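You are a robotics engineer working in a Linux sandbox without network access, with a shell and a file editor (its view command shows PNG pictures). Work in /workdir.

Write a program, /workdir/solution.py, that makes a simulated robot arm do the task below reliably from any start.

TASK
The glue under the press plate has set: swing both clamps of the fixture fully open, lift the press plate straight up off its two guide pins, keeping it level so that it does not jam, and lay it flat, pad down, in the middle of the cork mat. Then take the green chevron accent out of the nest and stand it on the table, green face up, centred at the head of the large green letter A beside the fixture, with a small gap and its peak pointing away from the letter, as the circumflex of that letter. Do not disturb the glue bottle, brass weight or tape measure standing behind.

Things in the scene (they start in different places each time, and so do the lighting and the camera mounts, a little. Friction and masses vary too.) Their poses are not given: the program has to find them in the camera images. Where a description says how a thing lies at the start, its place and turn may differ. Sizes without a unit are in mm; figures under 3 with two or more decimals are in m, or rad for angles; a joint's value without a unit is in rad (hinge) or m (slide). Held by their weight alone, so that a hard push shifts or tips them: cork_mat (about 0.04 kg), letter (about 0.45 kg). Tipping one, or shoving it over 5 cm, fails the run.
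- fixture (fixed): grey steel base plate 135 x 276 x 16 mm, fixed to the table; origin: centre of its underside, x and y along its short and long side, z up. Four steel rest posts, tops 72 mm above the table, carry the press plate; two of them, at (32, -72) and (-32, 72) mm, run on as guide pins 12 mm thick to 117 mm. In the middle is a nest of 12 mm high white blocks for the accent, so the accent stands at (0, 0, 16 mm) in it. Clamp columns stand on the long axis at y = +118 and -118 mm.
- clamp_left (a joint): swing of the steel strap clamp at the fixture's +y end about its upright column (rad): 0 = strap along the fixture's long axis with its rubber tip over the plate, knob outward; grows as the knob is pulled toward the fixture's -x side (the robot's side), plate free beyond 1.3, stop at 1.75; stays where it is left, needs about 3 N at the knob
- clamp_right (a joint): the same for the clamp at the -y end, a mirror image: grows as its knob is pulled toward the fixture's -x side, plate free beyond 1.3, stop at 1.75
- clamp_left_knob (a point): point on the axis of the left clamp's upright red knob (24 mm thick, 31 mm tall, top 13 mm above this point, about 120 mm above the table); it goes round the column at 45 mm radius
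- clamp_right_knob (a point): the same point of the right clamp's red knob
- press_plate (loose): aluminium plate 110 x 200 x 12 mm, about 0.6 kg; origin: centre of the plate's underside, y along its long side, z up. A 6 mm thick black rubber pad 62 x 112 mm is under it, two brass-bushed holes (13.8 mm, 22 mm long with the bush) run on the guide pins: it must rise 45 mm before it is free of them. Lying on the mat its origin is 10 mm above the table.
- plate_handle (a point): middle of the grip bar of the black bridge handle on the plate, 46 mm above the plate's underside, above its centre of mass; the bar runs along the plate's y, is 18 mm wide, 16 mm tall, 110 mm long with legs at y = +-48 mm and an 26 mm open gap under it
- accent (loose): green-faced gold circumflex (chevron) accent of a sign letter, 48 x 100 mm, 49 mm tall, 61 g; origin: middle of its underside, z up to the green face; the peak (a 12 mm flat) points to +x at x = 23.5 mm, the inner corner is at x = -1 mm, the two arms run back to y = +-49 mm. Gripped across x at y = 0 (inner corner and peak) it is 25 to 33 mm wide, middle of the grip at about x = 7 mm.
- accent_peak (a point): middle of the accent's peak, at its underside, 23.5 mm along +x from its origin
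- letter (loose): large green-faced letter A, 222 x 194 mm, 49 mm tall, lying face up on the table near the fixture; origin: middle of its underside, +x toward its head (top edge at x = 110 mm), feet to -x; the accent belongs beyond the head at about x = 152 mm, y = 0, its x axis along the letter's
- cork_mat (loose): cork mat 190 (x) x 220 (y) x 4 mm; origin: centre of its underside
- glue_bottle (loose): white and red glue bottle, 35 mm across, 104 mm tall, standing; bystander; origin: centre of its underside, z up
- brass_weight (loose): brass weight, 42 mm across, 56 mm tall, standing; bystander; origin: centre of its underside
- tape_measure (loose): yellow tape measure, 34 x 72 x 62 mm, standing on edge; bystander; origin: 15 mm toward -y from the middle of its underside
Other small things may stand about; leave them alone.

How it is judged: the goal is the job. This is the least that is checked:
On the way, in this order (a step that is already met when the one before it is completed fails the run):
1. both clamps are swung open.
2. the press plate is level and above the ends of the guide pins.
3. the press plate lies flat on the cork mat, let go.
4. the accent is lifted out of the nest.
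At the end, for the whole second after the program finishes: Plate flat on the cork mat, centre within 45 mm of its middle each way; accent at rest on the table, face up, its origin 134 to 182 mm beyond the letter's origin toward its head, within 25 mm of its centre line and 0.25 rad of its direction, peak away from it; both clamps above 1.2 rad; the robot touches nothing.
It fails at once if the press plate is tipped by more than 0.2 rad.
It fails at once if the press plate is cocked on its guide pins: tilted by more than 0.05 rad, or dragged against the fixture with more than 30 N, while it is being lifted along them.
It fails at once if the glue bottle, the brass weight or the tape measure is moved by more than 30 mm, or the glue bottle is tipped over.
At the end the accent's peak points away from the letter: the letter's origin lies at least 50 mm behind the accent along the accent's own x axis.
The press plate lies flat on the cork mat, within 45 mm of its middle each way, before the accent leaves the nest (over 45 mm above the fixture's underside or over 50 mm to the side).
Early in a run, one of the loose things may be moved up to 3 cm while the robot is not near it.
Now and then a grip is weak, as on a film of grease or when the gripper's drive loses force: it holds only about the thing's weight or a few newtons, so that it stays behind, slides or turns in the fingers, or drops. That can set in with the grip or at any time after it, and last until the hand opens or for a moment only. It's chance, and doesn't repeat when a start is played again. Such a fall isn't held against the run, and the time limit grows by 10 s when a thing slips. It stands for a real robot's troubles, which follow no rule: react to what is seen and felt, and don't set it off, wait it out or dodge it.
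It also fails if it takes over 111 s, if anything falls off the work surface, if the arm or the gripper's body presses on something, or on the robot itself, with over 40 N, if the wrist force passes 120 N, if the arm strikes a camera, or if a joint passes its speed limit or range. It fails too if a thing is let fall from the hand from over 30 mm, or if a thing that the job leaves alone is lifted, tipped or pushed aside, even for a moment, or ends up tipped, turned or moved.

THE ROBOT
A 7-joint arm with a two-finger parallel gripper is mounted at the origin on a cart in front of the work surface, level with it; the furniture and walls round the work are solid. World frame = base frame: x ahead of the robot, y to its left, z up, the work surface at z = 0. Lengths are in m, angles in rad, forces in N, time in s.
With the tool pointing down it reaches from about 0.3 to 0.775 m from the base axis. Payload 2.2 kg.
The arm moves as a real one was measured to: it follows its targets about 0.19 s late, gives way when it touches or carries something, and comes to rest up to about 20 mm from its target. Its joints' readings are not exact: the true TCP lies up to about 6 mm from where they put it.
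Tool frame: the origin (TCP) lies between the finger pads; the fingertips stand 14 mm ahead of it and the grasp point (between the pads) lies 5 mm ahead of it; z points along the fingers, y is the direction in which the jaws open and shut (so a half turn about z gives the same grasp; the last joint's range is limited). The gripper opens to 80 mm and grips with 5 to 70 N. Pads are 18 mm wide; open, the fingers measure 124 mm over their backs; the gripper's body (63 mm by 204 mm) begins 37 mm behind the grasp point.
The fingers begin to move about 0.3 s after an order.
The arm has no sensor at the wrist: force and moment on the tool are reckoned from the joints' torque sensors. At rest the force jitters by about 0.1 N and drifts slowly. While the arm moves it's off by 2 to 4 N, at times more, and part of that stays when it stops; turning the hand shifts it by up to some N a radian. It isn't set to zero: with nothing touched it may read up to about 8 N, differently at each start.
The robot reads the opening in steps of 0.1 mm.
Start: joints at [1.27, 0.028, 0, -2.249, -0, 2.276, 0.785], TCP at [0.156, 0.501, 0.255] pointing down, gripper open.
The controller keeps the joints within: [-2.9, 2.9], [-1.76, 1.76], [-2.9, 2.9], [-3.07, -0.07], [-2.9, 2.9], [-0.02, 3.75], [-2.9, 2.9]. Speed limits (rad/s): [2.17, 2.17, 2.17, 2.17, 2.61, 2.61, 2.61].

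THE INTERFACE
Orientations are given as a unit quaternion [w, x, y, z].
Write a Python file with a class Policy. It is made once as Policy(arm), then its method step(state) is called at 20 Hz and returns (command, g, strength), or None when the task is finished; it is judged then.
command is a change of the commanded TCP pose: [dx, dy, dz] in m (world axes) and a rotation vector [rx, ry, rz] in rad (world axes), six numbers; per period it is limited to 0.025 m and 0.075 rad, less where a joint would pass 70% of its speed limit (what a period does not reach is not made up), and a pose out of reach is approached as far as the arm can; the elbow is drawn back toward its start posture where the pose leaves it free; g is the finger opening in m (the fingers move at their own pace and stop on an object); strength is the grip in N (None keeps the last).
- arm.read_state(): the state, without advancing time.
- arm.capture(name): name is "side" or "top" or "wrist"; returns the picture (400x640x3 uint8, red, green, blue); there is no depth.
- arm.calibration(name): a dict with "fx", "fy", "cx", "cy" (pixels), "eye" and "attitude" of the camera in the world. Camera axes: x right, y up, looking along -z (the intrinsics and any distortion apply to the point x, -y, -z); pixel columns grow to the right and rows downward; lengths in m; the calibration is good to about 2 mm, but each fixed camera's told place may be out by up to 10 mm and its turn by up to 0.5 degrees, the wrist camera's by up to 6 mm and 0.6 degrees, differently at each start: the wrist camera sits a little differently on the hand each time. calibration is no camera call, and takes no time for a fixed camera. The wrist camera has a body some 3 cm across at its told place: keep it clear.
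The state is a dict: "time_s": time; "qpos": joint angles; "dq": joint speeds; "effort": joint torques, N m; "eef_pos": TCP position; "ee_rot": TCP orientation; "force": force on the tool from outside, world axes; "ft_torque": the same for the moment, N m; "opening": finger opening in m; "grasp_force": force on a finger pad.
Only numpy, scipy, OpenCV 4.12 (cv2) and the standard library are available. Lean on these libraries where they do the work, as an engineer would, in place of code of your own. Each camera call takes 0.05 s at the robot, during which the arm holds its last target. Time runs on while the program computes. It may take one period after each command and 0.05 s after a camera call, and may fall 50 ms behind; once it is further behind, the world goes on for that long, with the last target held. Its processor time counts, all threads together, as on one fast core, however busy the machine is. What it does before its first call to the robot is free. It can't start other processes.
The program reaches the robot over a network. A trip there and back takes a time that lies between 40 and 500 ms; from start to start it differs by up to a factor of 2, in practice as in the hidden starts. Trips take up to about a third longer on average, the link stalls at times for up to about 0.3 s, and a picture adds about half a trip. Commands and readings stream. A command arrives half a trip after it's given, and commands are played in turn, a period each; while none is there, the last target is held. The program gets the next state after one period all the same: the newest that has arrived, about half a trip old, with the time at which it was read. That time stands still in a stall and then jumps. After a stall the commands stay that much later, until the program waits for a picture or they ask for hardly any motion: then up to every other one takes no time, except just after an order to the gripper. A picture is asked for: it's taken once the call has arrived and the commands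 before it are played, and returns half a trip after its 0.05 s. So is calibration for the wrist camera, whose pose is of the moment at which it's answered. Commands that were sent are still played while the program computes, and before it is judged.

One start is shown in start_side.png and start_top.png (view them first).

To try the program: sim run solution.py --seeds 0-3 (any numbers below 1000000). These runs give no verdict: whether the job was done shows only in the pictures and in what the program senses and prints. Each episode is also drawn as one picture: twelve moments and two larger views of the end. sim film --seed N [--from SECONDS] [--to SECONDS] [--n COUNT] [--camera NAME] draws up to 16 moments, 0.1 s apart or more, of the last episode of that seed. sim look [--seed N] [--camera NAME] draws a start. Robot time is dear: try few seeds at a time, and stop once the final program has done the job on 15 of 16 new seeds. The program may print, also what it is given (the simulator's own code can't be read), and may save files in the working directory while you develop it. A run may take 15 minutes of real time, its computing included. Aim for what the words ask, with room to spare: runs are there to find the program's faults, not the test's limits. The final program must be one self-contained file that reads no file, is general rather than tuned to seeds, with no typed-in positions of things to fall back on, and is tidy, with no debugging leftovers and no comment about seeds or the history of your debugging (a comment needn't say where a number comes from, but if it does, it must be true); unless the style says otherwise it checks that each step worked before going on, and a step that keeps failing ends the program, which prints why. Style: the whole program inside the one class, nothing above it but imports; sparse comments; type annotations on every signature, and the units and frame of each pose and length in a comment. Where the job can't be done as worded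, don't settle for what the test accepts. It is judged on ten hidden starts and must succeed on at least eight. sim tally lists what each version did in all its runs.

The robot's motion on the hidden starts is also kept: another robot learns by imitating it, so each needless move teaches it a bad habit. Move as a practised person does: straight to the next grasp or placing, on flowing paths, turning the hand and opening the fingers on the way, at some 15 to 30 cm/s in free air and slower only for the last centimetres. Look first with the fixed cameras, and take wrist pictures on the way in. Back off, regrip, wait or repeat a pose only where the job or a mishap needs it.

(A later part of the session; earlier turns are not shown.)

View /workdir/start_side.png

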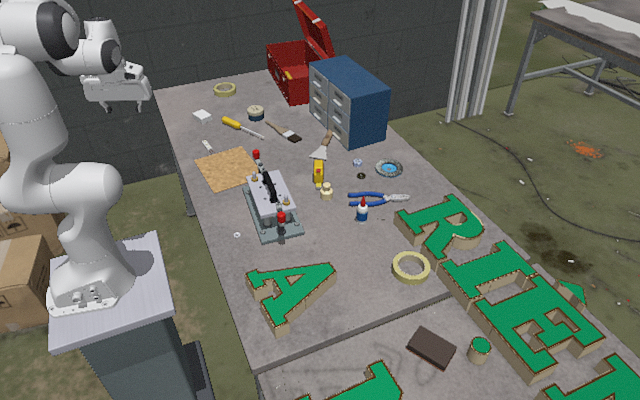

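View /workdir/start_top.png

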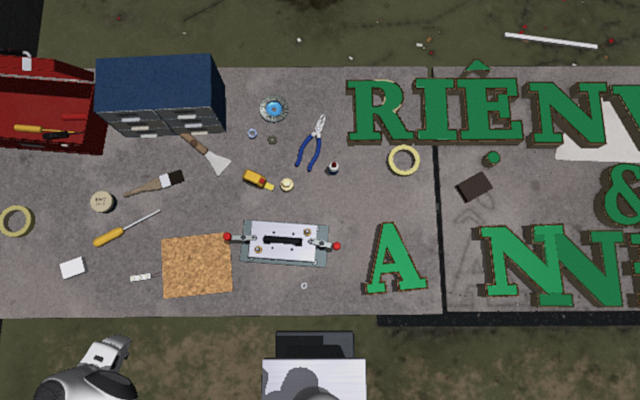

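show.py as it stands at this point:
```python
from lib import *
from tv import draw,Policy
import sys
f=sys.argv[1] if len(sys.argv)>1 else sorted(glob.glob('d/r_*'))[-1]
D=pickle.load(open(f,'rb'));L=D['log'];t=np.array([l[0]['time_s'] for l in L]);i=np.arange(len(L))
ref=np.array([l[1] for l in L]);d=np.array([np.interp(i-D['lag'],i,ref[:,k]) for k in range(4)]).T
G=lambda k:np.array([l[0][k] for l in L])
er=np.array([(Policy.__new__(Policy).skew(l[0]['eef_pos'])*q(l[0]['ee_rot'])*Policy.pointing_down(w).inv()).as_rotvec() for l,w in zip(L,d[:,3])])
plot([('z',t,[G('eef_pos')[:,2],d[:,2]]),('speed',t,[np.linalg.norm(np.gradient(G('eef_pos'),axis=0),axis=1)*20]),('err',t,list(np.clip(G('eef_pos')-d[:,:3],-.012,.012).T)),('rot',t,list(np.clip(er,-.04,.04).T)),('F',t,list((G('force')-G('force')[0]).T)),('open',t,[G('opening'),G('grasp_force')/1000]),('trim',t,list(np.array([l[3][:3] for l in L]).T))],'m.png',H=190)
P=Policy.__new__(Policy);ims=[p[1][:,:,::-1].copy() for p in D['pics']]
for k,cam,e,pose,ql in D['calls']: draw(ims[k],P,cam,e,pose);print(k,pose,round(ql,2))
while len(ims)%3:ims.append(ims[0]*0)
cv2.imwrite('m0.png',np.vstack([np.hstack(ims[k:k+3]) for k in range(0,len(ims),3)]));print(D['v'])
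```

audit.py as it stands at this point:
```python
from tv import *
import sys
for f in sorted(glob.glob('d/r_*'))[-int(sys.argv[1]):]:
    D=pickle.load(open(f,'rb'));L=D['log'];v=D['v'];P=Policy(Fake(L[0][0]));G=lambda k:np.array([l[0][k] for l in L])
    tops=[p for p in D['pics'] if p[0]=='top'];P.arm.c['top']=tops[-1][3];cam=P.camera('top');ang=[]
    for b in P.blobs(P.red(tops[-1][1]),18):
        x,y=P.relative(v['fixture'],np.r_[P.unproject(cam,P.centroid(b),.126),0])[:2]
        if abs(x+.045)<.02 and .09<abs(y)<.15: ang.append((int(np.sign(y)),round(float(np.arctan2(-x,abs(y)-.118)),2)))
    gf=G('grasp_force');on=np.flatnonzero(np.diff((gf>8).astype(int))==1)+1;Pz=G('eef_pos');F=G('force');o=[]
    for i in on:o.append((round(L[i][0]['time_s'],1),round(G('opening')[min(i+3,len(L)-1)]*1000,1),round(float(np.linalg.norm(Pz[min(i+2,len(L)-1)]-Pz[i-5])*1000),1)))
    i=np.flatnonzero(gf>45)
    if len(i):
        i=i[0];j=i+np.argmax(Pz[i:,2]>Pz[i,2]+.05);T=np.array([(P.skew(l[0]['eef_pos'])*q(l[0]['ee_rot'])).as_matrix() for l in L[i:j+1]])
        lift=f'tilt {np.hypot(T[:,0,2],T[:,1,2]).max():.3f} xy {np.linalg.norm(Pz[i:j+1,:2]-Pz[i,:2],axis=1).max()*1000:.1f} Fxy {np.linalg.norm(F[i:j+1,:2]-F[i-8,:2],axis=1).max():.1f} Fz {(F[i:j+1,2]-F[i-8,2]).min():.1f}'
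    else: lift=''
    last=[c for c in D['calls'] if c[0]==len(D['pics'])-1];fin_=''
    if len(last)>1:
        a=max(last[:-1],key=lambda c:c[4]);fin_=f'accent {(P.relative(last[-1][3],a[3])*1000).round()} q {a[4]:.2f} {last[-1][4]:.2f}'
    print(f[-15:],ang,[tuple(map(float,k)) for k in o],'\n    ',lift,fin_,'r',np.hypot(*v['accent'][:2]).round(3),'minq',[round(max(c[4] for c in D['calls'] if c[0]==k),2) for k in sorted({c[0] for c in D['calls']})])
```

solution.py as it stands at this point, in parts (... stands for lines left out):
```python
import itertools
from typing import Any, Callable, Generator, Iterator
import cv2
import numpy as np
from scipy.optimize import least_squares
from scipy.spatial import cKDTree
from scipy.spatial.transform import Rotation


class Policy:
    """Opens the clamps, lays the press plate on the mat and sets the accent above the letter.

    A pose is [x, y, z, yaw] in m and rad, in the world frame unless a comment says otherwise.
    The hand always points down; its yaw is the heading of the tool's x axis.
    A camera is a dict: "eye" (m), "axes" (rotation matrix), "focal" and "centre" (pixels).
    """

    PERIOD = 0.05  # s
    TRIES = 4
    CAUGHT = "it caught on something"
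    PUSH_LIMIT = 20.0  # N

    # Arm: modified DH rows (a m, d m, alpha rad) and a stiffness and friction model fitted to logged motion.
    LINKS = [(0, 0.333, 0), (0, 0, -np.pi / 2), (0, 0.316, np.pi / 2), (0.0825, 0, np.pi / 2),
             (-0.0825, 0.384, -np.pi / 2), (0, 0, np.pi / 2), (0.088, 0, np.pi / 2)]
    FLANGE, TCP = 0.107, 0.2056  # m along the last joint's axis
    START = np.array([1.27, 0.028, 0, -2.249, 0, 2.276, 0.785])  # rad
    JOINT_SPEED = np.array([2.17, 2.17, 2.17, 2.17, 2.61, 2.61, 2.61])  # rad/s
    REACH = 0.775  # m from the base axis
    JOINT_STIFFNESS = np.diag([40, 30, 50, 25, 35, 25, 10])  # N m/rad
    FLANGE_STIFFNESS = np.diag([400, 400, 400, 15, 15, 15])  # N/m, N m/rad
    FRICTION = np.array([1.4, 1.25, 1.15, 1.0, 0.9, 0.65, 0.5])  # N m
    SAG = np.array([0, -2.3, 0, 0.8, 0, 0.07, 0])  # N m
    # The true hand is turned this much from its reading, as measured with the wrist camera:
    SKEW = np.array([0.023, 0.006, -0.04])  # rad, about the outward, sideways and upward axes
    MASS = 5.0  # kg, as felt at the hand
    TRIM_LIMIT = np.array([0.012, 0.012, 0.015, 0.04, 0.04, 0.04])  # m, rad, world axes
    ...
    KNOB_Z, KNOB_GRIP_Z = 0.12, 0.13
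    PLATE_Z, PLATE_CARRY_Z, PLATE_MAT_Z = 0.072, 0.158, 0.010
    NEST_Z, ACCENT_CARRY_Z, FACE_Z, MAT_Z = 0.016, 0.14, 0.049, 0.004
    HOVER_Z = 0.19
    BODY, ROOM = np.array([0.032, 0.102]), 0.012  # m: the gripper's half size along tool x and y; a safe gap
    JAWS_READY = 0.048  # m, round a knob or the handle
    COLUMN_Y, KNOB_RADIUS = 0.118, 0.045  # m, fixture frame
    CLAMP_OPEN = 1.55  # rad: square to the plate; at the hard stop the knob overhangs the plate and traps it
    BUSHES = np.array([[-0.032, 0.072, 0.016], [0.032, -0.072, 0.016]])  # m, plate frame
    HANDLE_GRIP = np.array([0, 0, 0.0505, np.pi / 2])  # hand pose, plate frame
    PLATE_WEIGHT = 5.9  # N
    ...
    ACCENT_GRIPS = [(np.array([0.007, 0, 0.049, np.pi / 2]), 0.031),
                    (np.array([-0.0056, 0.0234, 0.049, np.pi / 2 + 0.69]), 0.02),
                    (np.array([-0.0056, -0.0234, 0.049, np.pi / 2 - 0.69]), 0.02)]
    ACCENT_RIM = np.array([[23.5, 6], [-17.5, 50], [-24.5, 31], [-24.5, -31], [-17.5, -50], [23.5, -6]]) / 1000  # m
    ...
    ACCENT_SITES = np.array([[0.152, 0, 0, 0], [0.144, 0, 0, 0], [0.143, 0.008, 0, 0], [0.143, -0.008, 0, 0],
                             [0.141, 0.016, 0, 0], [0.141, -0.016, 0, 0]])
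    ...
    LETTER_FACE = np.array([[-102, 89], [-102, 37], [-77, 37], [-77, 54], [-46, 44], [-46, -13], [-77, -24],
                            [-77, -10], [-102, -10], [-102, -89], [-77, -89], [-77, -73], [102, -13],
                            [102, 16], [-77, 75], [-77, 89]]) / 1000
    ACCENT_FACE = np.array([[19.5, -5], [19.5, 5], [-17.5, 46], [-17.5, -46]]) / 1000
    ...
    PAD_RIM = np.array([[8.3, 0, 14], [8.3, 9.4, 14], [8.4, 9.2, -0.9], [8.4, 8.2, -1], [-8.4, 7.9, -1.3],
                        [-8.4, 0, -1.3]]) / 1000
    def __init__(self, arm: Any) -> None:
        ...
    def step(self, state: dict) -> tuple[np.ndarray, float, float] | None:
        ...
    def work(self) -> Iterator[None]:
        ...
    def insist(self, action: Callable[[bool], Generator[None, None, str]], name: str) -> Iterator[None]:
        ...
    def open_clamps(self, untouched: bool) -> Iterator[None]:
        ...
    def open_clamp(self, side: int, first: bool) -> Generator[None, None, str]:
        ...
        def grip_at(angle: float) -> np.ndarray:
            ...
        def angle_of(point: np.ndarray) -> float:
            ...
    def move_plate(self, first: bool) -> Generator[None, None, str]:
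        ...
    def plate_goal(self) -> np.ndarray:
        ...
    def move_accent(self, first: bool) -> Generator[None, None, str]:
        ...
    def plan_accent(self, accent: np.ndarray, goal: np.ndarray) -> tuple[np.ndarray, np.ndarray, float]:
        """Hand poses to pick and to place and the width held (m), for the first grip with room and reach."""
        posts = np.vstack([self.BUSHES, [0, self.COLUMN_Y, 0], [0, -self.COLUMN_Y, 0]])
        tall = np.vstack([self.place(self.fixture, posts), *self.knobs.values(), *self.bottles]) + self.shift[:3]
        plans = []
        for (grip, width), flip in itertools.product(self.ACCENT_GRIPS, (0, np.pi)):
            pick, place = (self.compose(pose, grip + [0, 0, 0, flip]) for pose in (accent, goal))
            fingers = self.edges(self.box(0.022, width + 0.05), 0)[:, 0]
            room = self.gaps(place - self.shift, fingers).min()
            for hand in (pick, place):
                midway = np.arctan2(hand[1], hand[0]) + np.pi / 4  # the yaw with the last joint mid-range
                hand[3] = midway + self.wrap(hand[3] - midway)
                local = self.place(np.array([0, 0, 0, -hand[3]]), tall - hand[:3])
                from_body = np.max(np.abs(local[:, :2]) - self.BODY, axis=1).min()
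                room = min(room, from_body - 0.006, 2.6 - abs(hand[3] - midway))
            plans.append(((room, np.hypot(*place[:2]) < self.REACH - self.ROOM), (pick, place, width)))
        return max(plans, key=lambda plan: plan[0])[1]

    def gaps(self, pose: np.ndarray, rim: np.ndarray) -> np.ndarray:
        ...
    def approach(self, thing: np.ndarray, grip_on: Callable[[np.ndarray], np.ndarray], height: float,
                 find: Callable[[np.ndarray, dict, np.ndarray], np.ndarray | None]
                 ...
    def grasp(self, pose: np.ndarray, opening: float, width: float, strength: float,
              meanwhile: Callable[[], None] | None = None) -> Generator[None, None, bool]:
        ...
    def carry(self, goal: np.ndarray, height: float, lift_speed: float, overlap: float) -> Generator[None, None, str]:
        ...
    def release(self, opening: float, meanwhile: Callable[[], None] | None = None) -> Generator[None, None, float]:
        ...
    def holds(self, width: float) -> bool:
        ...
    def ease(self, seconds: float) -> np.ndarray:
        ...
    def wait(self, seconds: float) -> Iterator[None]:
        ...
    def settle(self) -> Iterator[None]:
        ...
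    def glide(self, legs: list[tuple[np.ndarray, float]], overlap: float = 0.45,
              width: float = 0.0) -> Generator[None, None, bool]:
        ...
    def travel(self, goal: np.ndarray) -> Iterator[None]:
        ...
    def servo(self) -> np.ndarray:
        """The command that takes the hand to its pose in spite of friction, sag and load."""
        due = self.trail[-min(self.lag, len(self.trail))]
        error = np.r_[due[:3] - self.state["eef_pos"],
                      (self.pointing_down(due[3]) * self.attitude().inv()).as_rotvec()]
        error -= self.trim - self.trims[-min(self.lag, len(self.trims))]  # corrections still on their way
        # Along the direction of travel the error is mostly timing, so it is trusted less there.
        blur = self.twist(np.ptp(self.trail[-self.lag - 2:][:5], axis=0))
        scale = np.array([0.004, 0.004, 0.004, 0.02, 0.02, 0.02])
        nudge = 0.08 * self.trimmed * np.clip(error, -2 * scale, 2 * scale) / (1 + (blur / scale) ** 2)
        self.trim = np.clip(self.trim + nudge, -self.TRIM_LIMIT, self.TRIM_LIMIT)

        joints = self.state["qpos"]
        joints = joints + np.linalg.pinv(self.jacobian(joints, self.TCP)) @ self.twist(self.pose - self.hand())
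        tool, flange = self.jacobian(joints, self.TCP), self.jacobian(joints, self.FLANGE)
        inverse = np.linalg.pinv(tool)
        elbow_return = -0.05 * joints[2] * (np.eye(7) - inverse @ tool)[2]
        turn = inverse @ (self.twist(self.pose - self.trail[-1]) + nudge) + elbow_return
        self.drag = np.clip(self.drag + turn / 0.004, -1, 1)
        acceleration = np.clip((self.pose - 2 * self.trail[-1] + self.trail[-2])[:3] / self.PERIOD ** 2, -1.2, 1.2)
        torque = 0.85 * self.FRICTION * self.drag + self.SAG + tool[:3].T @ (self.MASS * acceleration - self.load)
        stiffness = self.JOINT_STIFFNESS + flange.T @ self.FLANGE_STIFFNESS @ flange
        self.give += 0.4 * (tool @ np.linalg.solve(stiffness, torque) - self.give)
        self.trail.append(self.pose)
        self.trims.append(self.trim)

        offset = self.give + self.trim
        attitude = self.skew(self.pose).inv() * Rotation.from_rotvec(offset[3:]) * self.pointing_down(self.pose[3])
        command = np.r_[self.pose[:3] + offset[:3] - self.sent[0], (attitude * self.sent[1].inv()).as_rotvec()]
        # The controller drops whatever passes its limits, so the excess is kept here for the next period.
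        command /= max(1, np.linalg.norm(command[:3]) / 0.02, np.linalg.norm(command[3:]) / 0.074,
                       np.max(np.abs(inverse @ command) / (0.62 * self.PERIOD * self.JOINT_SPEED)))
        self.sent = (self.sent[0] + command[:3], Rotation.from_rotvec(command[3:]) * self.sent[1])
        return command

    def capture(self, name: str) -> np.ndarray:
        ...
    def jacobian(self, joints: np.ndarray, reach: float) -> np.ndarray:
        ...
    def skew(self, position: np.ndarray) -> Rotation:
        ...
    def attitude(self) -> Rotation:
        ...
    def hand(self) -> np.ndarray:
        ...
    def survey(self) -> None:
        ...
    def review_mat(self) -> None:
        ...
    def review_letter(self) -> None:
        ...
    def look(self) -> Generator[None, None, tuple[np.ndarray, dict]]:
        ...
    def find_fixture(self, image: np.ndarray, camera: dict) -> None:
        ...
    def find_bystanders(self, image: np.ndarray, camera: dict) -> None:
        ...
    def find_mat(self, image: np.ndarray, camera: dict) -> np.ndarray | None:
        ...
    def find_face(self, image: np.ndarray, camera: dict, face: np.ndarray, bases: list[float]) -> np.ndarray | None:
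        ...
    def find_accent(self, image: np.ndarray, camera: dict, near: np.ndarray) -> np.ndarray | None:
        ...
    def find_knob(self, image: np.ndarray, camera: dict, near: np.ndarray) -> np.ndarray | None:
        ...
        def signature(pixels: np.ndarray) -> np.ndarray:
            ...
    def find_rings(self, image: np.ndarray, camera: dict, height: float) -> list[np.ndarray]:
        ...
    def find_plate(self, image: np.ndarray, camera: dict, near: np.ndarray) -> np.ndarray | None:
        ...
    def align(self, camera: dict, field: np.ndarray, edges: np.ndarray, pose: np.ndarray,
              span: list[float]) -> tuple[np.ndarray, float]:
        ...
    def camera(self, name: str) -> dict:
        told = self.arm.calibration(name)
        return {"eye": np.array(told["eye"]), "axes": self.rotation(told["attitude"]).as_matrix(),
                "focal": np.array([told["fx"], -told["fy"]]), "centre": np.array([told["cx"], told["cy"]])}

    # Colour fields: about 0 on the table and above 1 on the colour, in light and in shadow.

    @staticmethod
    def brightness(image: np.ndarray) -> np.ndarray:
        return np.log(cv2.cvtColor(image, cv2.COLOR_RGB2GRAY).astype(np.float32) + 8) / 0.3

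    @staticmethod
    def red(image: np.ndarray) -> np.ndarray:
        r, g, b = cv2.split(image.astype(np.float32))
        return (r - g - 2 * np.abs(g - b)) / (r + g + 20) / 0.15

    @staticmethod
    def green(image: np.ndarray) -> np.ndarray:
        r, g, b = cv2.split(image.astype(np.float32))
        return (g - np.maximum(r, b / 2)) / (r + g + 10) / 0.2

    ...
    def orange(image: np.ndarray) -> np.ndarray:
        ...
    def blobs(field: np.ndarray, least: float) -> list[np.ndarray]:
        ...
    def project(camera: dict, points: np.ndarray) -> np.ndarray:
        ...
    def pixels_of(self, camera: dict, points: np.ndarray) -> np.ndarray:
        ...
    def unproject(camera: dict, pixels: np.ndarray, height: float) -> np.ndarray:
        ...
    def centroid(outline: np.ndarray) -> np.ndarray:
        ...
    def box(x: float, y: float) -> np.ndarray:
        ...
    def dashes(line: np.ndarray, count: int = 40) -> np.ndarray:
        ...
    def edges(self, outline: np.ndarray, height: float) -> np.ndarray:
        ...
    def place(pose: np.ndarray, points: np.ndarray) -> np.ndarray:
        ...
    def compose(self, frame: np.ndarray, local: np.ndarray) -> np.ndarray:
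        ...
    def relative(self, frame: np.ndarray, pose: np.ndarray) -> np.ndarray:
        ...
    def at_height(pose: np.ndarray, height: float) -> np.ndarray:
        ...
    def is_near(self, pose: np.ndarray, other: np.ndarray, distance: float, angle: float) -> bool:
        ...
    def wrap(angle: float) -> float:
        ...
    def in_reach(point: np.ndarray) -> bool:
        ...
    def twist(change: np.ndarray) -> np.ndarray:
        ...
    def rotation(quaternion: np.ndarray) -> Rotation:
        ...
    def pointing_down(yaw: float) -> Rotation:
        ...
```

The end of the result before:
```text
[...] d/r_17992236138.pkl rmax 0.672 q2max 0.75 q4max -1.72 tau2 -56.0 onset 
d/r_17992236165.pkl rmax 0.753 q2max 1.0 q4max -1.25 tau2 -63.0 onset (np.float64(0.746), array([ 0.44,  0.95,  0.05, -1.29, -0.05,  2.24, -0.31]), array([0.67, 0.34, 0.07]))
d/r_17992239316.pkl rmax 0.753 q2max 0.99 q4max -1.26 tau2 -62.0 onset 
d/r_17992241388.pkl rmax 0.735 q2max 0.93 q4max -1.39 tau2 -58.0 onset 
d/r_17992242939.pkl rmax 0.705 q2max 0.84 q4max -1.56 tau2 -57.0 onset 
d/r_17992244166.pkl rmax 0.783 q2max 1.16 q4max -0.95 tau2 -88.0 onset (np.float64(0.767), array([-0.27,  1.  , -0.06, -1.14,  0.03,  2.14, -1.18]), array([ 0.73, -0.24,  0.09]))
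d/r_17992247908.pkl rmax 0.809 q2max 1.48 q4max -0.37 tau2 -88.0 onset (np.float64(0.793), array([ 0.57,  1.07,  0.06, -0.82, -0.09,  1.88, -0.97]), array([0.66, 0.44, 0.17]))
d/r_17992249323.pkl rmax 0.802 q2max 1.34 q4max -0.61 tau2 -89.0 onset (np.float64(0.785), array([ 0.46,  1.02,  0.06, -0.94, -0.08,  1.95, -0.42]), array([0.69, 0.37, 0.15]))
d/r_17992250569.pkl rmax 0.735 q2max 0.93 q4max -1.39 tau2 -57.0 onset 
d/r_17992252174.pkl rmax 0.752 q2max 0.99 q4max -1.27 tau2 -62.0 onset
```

```bash
cd /workdir; python3 - <<'E'
exec(open('ed.py').read())
rep("    REACH = 0.775  # m from the base axis\n","    REACH = 0.755  # m from the base axis; further out an upright hand overloads the shoulder\n")
rep("    The hand always points down; its yaw","    The hand points down, leaning out only at the edge of its reach; its yaw")
rep('''            plans.append(((room, np.hypot(*place[:2]) < self.REACH - self.ROOM), (pick, place, width)))
        return max(plans, key=lambda plan: plan[0])[1]
''','''            plans.append((room, pick, place, width))
        _, pick, place, width = max(plans, key=lambda plan: plan[0])
        # Under a leaning hand the accent hangs further out and lands on its near edge.
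        outward = place[:2] / np.linalg.norm(place[:2])
        return pick, place + self.lean(place) * np.r_[-0.04 * outward, 0.03, 0], width
''')
rep("for the first grip with room and reach.","for the first grip with room round the hand.")
rep("(self.pointing_down(due[3]) * self.attitude().inv())","(self.pointing_down(due) * self.attitude().inv())")
rep("* self.pointing_down(self.pose[3])","* self.pointing_down(self.pose)")
rep('''        turn = inverse @ (self.twist(self.pose - self.trail[-1]) + nudge) + elbow_return
''','''        swing = self.pointing_down(self.pose) * self.pointing_down(self.trail[-1]).inv()
        turn = inverse @ (np.r_[(self.pose - self.trail[-1])[:3], swing.as_rotvec()] + nudge) + elbow_return
''')
rep('''
    @staticmethod
    def pointing_down(yaw: float) -> Rotation:
        return Rotation.from_euler("xz", [np.pi, yaw])
''','')
rep("    def skew(",'''    def lean(self, pose: np.ndarray) -> float:
        """How far (rad) the fingers point outward at a hand pose."""
        return float(np.clip((np.hypot(pose[0], pose[1]) - self.REACH) / 0.2, 0, 0.3))

    def pointing_down(self, pose: np.ndarray) -> Rotation:
        axis = np.array([pose[1], -pose[0], 0]) / np.hypot(pose[0], pose[1])
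        return Rotation.from_rotvec(self.lean(pose) * axis) * Rotation.from_euler("xz", [np.pi, pose[3]])

    def skew(''')
save()
E
sed -i 's/Policy.pointing_down(w)/Policy.__new__(Policy).pointing_down(w)/; s/zip(L,d\[:,3\])/zip(L,d)/' show.py
sed -i "s/'r',np.hypot/'tau2',G('effort')[:,1].min().round(),'r',np.hypot/" audit.py
for s in 25 39; do sim run dev.py --seeds $s; done; python3 audit.py 2; python3 show.py >/dev/null; sim tally | tail -2
```

View /workdir/m.png

View /workdir/m0.png

```text
seed 25: ran (41.03 s)
  peaks (forces smoothed over 0.04 s; joint_speed as a share of its limit): {'wrist_N': 21.67, 'joint_speed': 0.48}
  printed:
    18.4 s, laying the press plate on the mat: it slipped from the fingers
    36.6 s, setting the accent at the letter: it caught on something
    Stopped: the accent is not in sight with its green face up
    /workdir/d/r_17992261718.pkl lag 8 shift [0.0145 0.0037 0.001  0.0057] mount [ 0.0788 -0.0114 -0.0749]
seed 25 drawn, picture: /workdir/pics/film_19_25.png
1 run
seed 39: ran (46.93 s)
  peaks (forces smoothed over 0.04 s; joint_speed as a share of its limit): {'wrist_N': 23.93, 'joint_speed': 0.49}
  printed:
    34.2 s, setting the accent at the letter: it caught on something
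    43.8 s, setting the accent at the letter: it caught on something
    Done.
    /workdir/d/r_17992263131.pkl lag 9 shift [0.0041 0.0035 0.0021 0.0022] mount [ 0.0737 -0.0176 -0.076 ]
seed 39 drawn, picture: /workdir/pics/film_20_39.png
1 run
17992261718.pkl [(-1, 1.58), (1, 1.56)] [(4.9, 23.3, 1.4), (11.0, 23.3, 1.2), (16.7, 17.7, 0.3), (21.2, 17.7, 1.8), (31.2, 20.1, 0.1)] 
     tilt 0.017 xy 4.7 Fxy 2.6 Fz -4.0  tau2 -88.0 r 0.807 minq [0.98, 0.82, 0.92, 0.92, 0.98, 0.92, 0.59]
17992263131.pkl [(-1, 1.55), (1, 1.55)] [(5.2, 23.5, 0.5), (11.6, 23.5, 0.4), (17.6, 17.8, 0.8), (28.8, 29.7, 0.3), (38.0, 33.0, 4.1)] 
     tilt 0.004 xy 2.6 Fxy 1.3 Fz -7.6 accent [  1.  -2. -16.   0.] q 0.93 0.59 tau2 -89.0 r 0.788 minq [0.99, 0.94, 0.92, 0.99, 0.91, 0.91, 0.93]
version 9, dev.py: 2 runs, on seeds 25,39; peak wrist force 24 N, highest fall 0 mm, largest shift of a thing to be left alone 0 mm
The program as it stands hasn't run.
```

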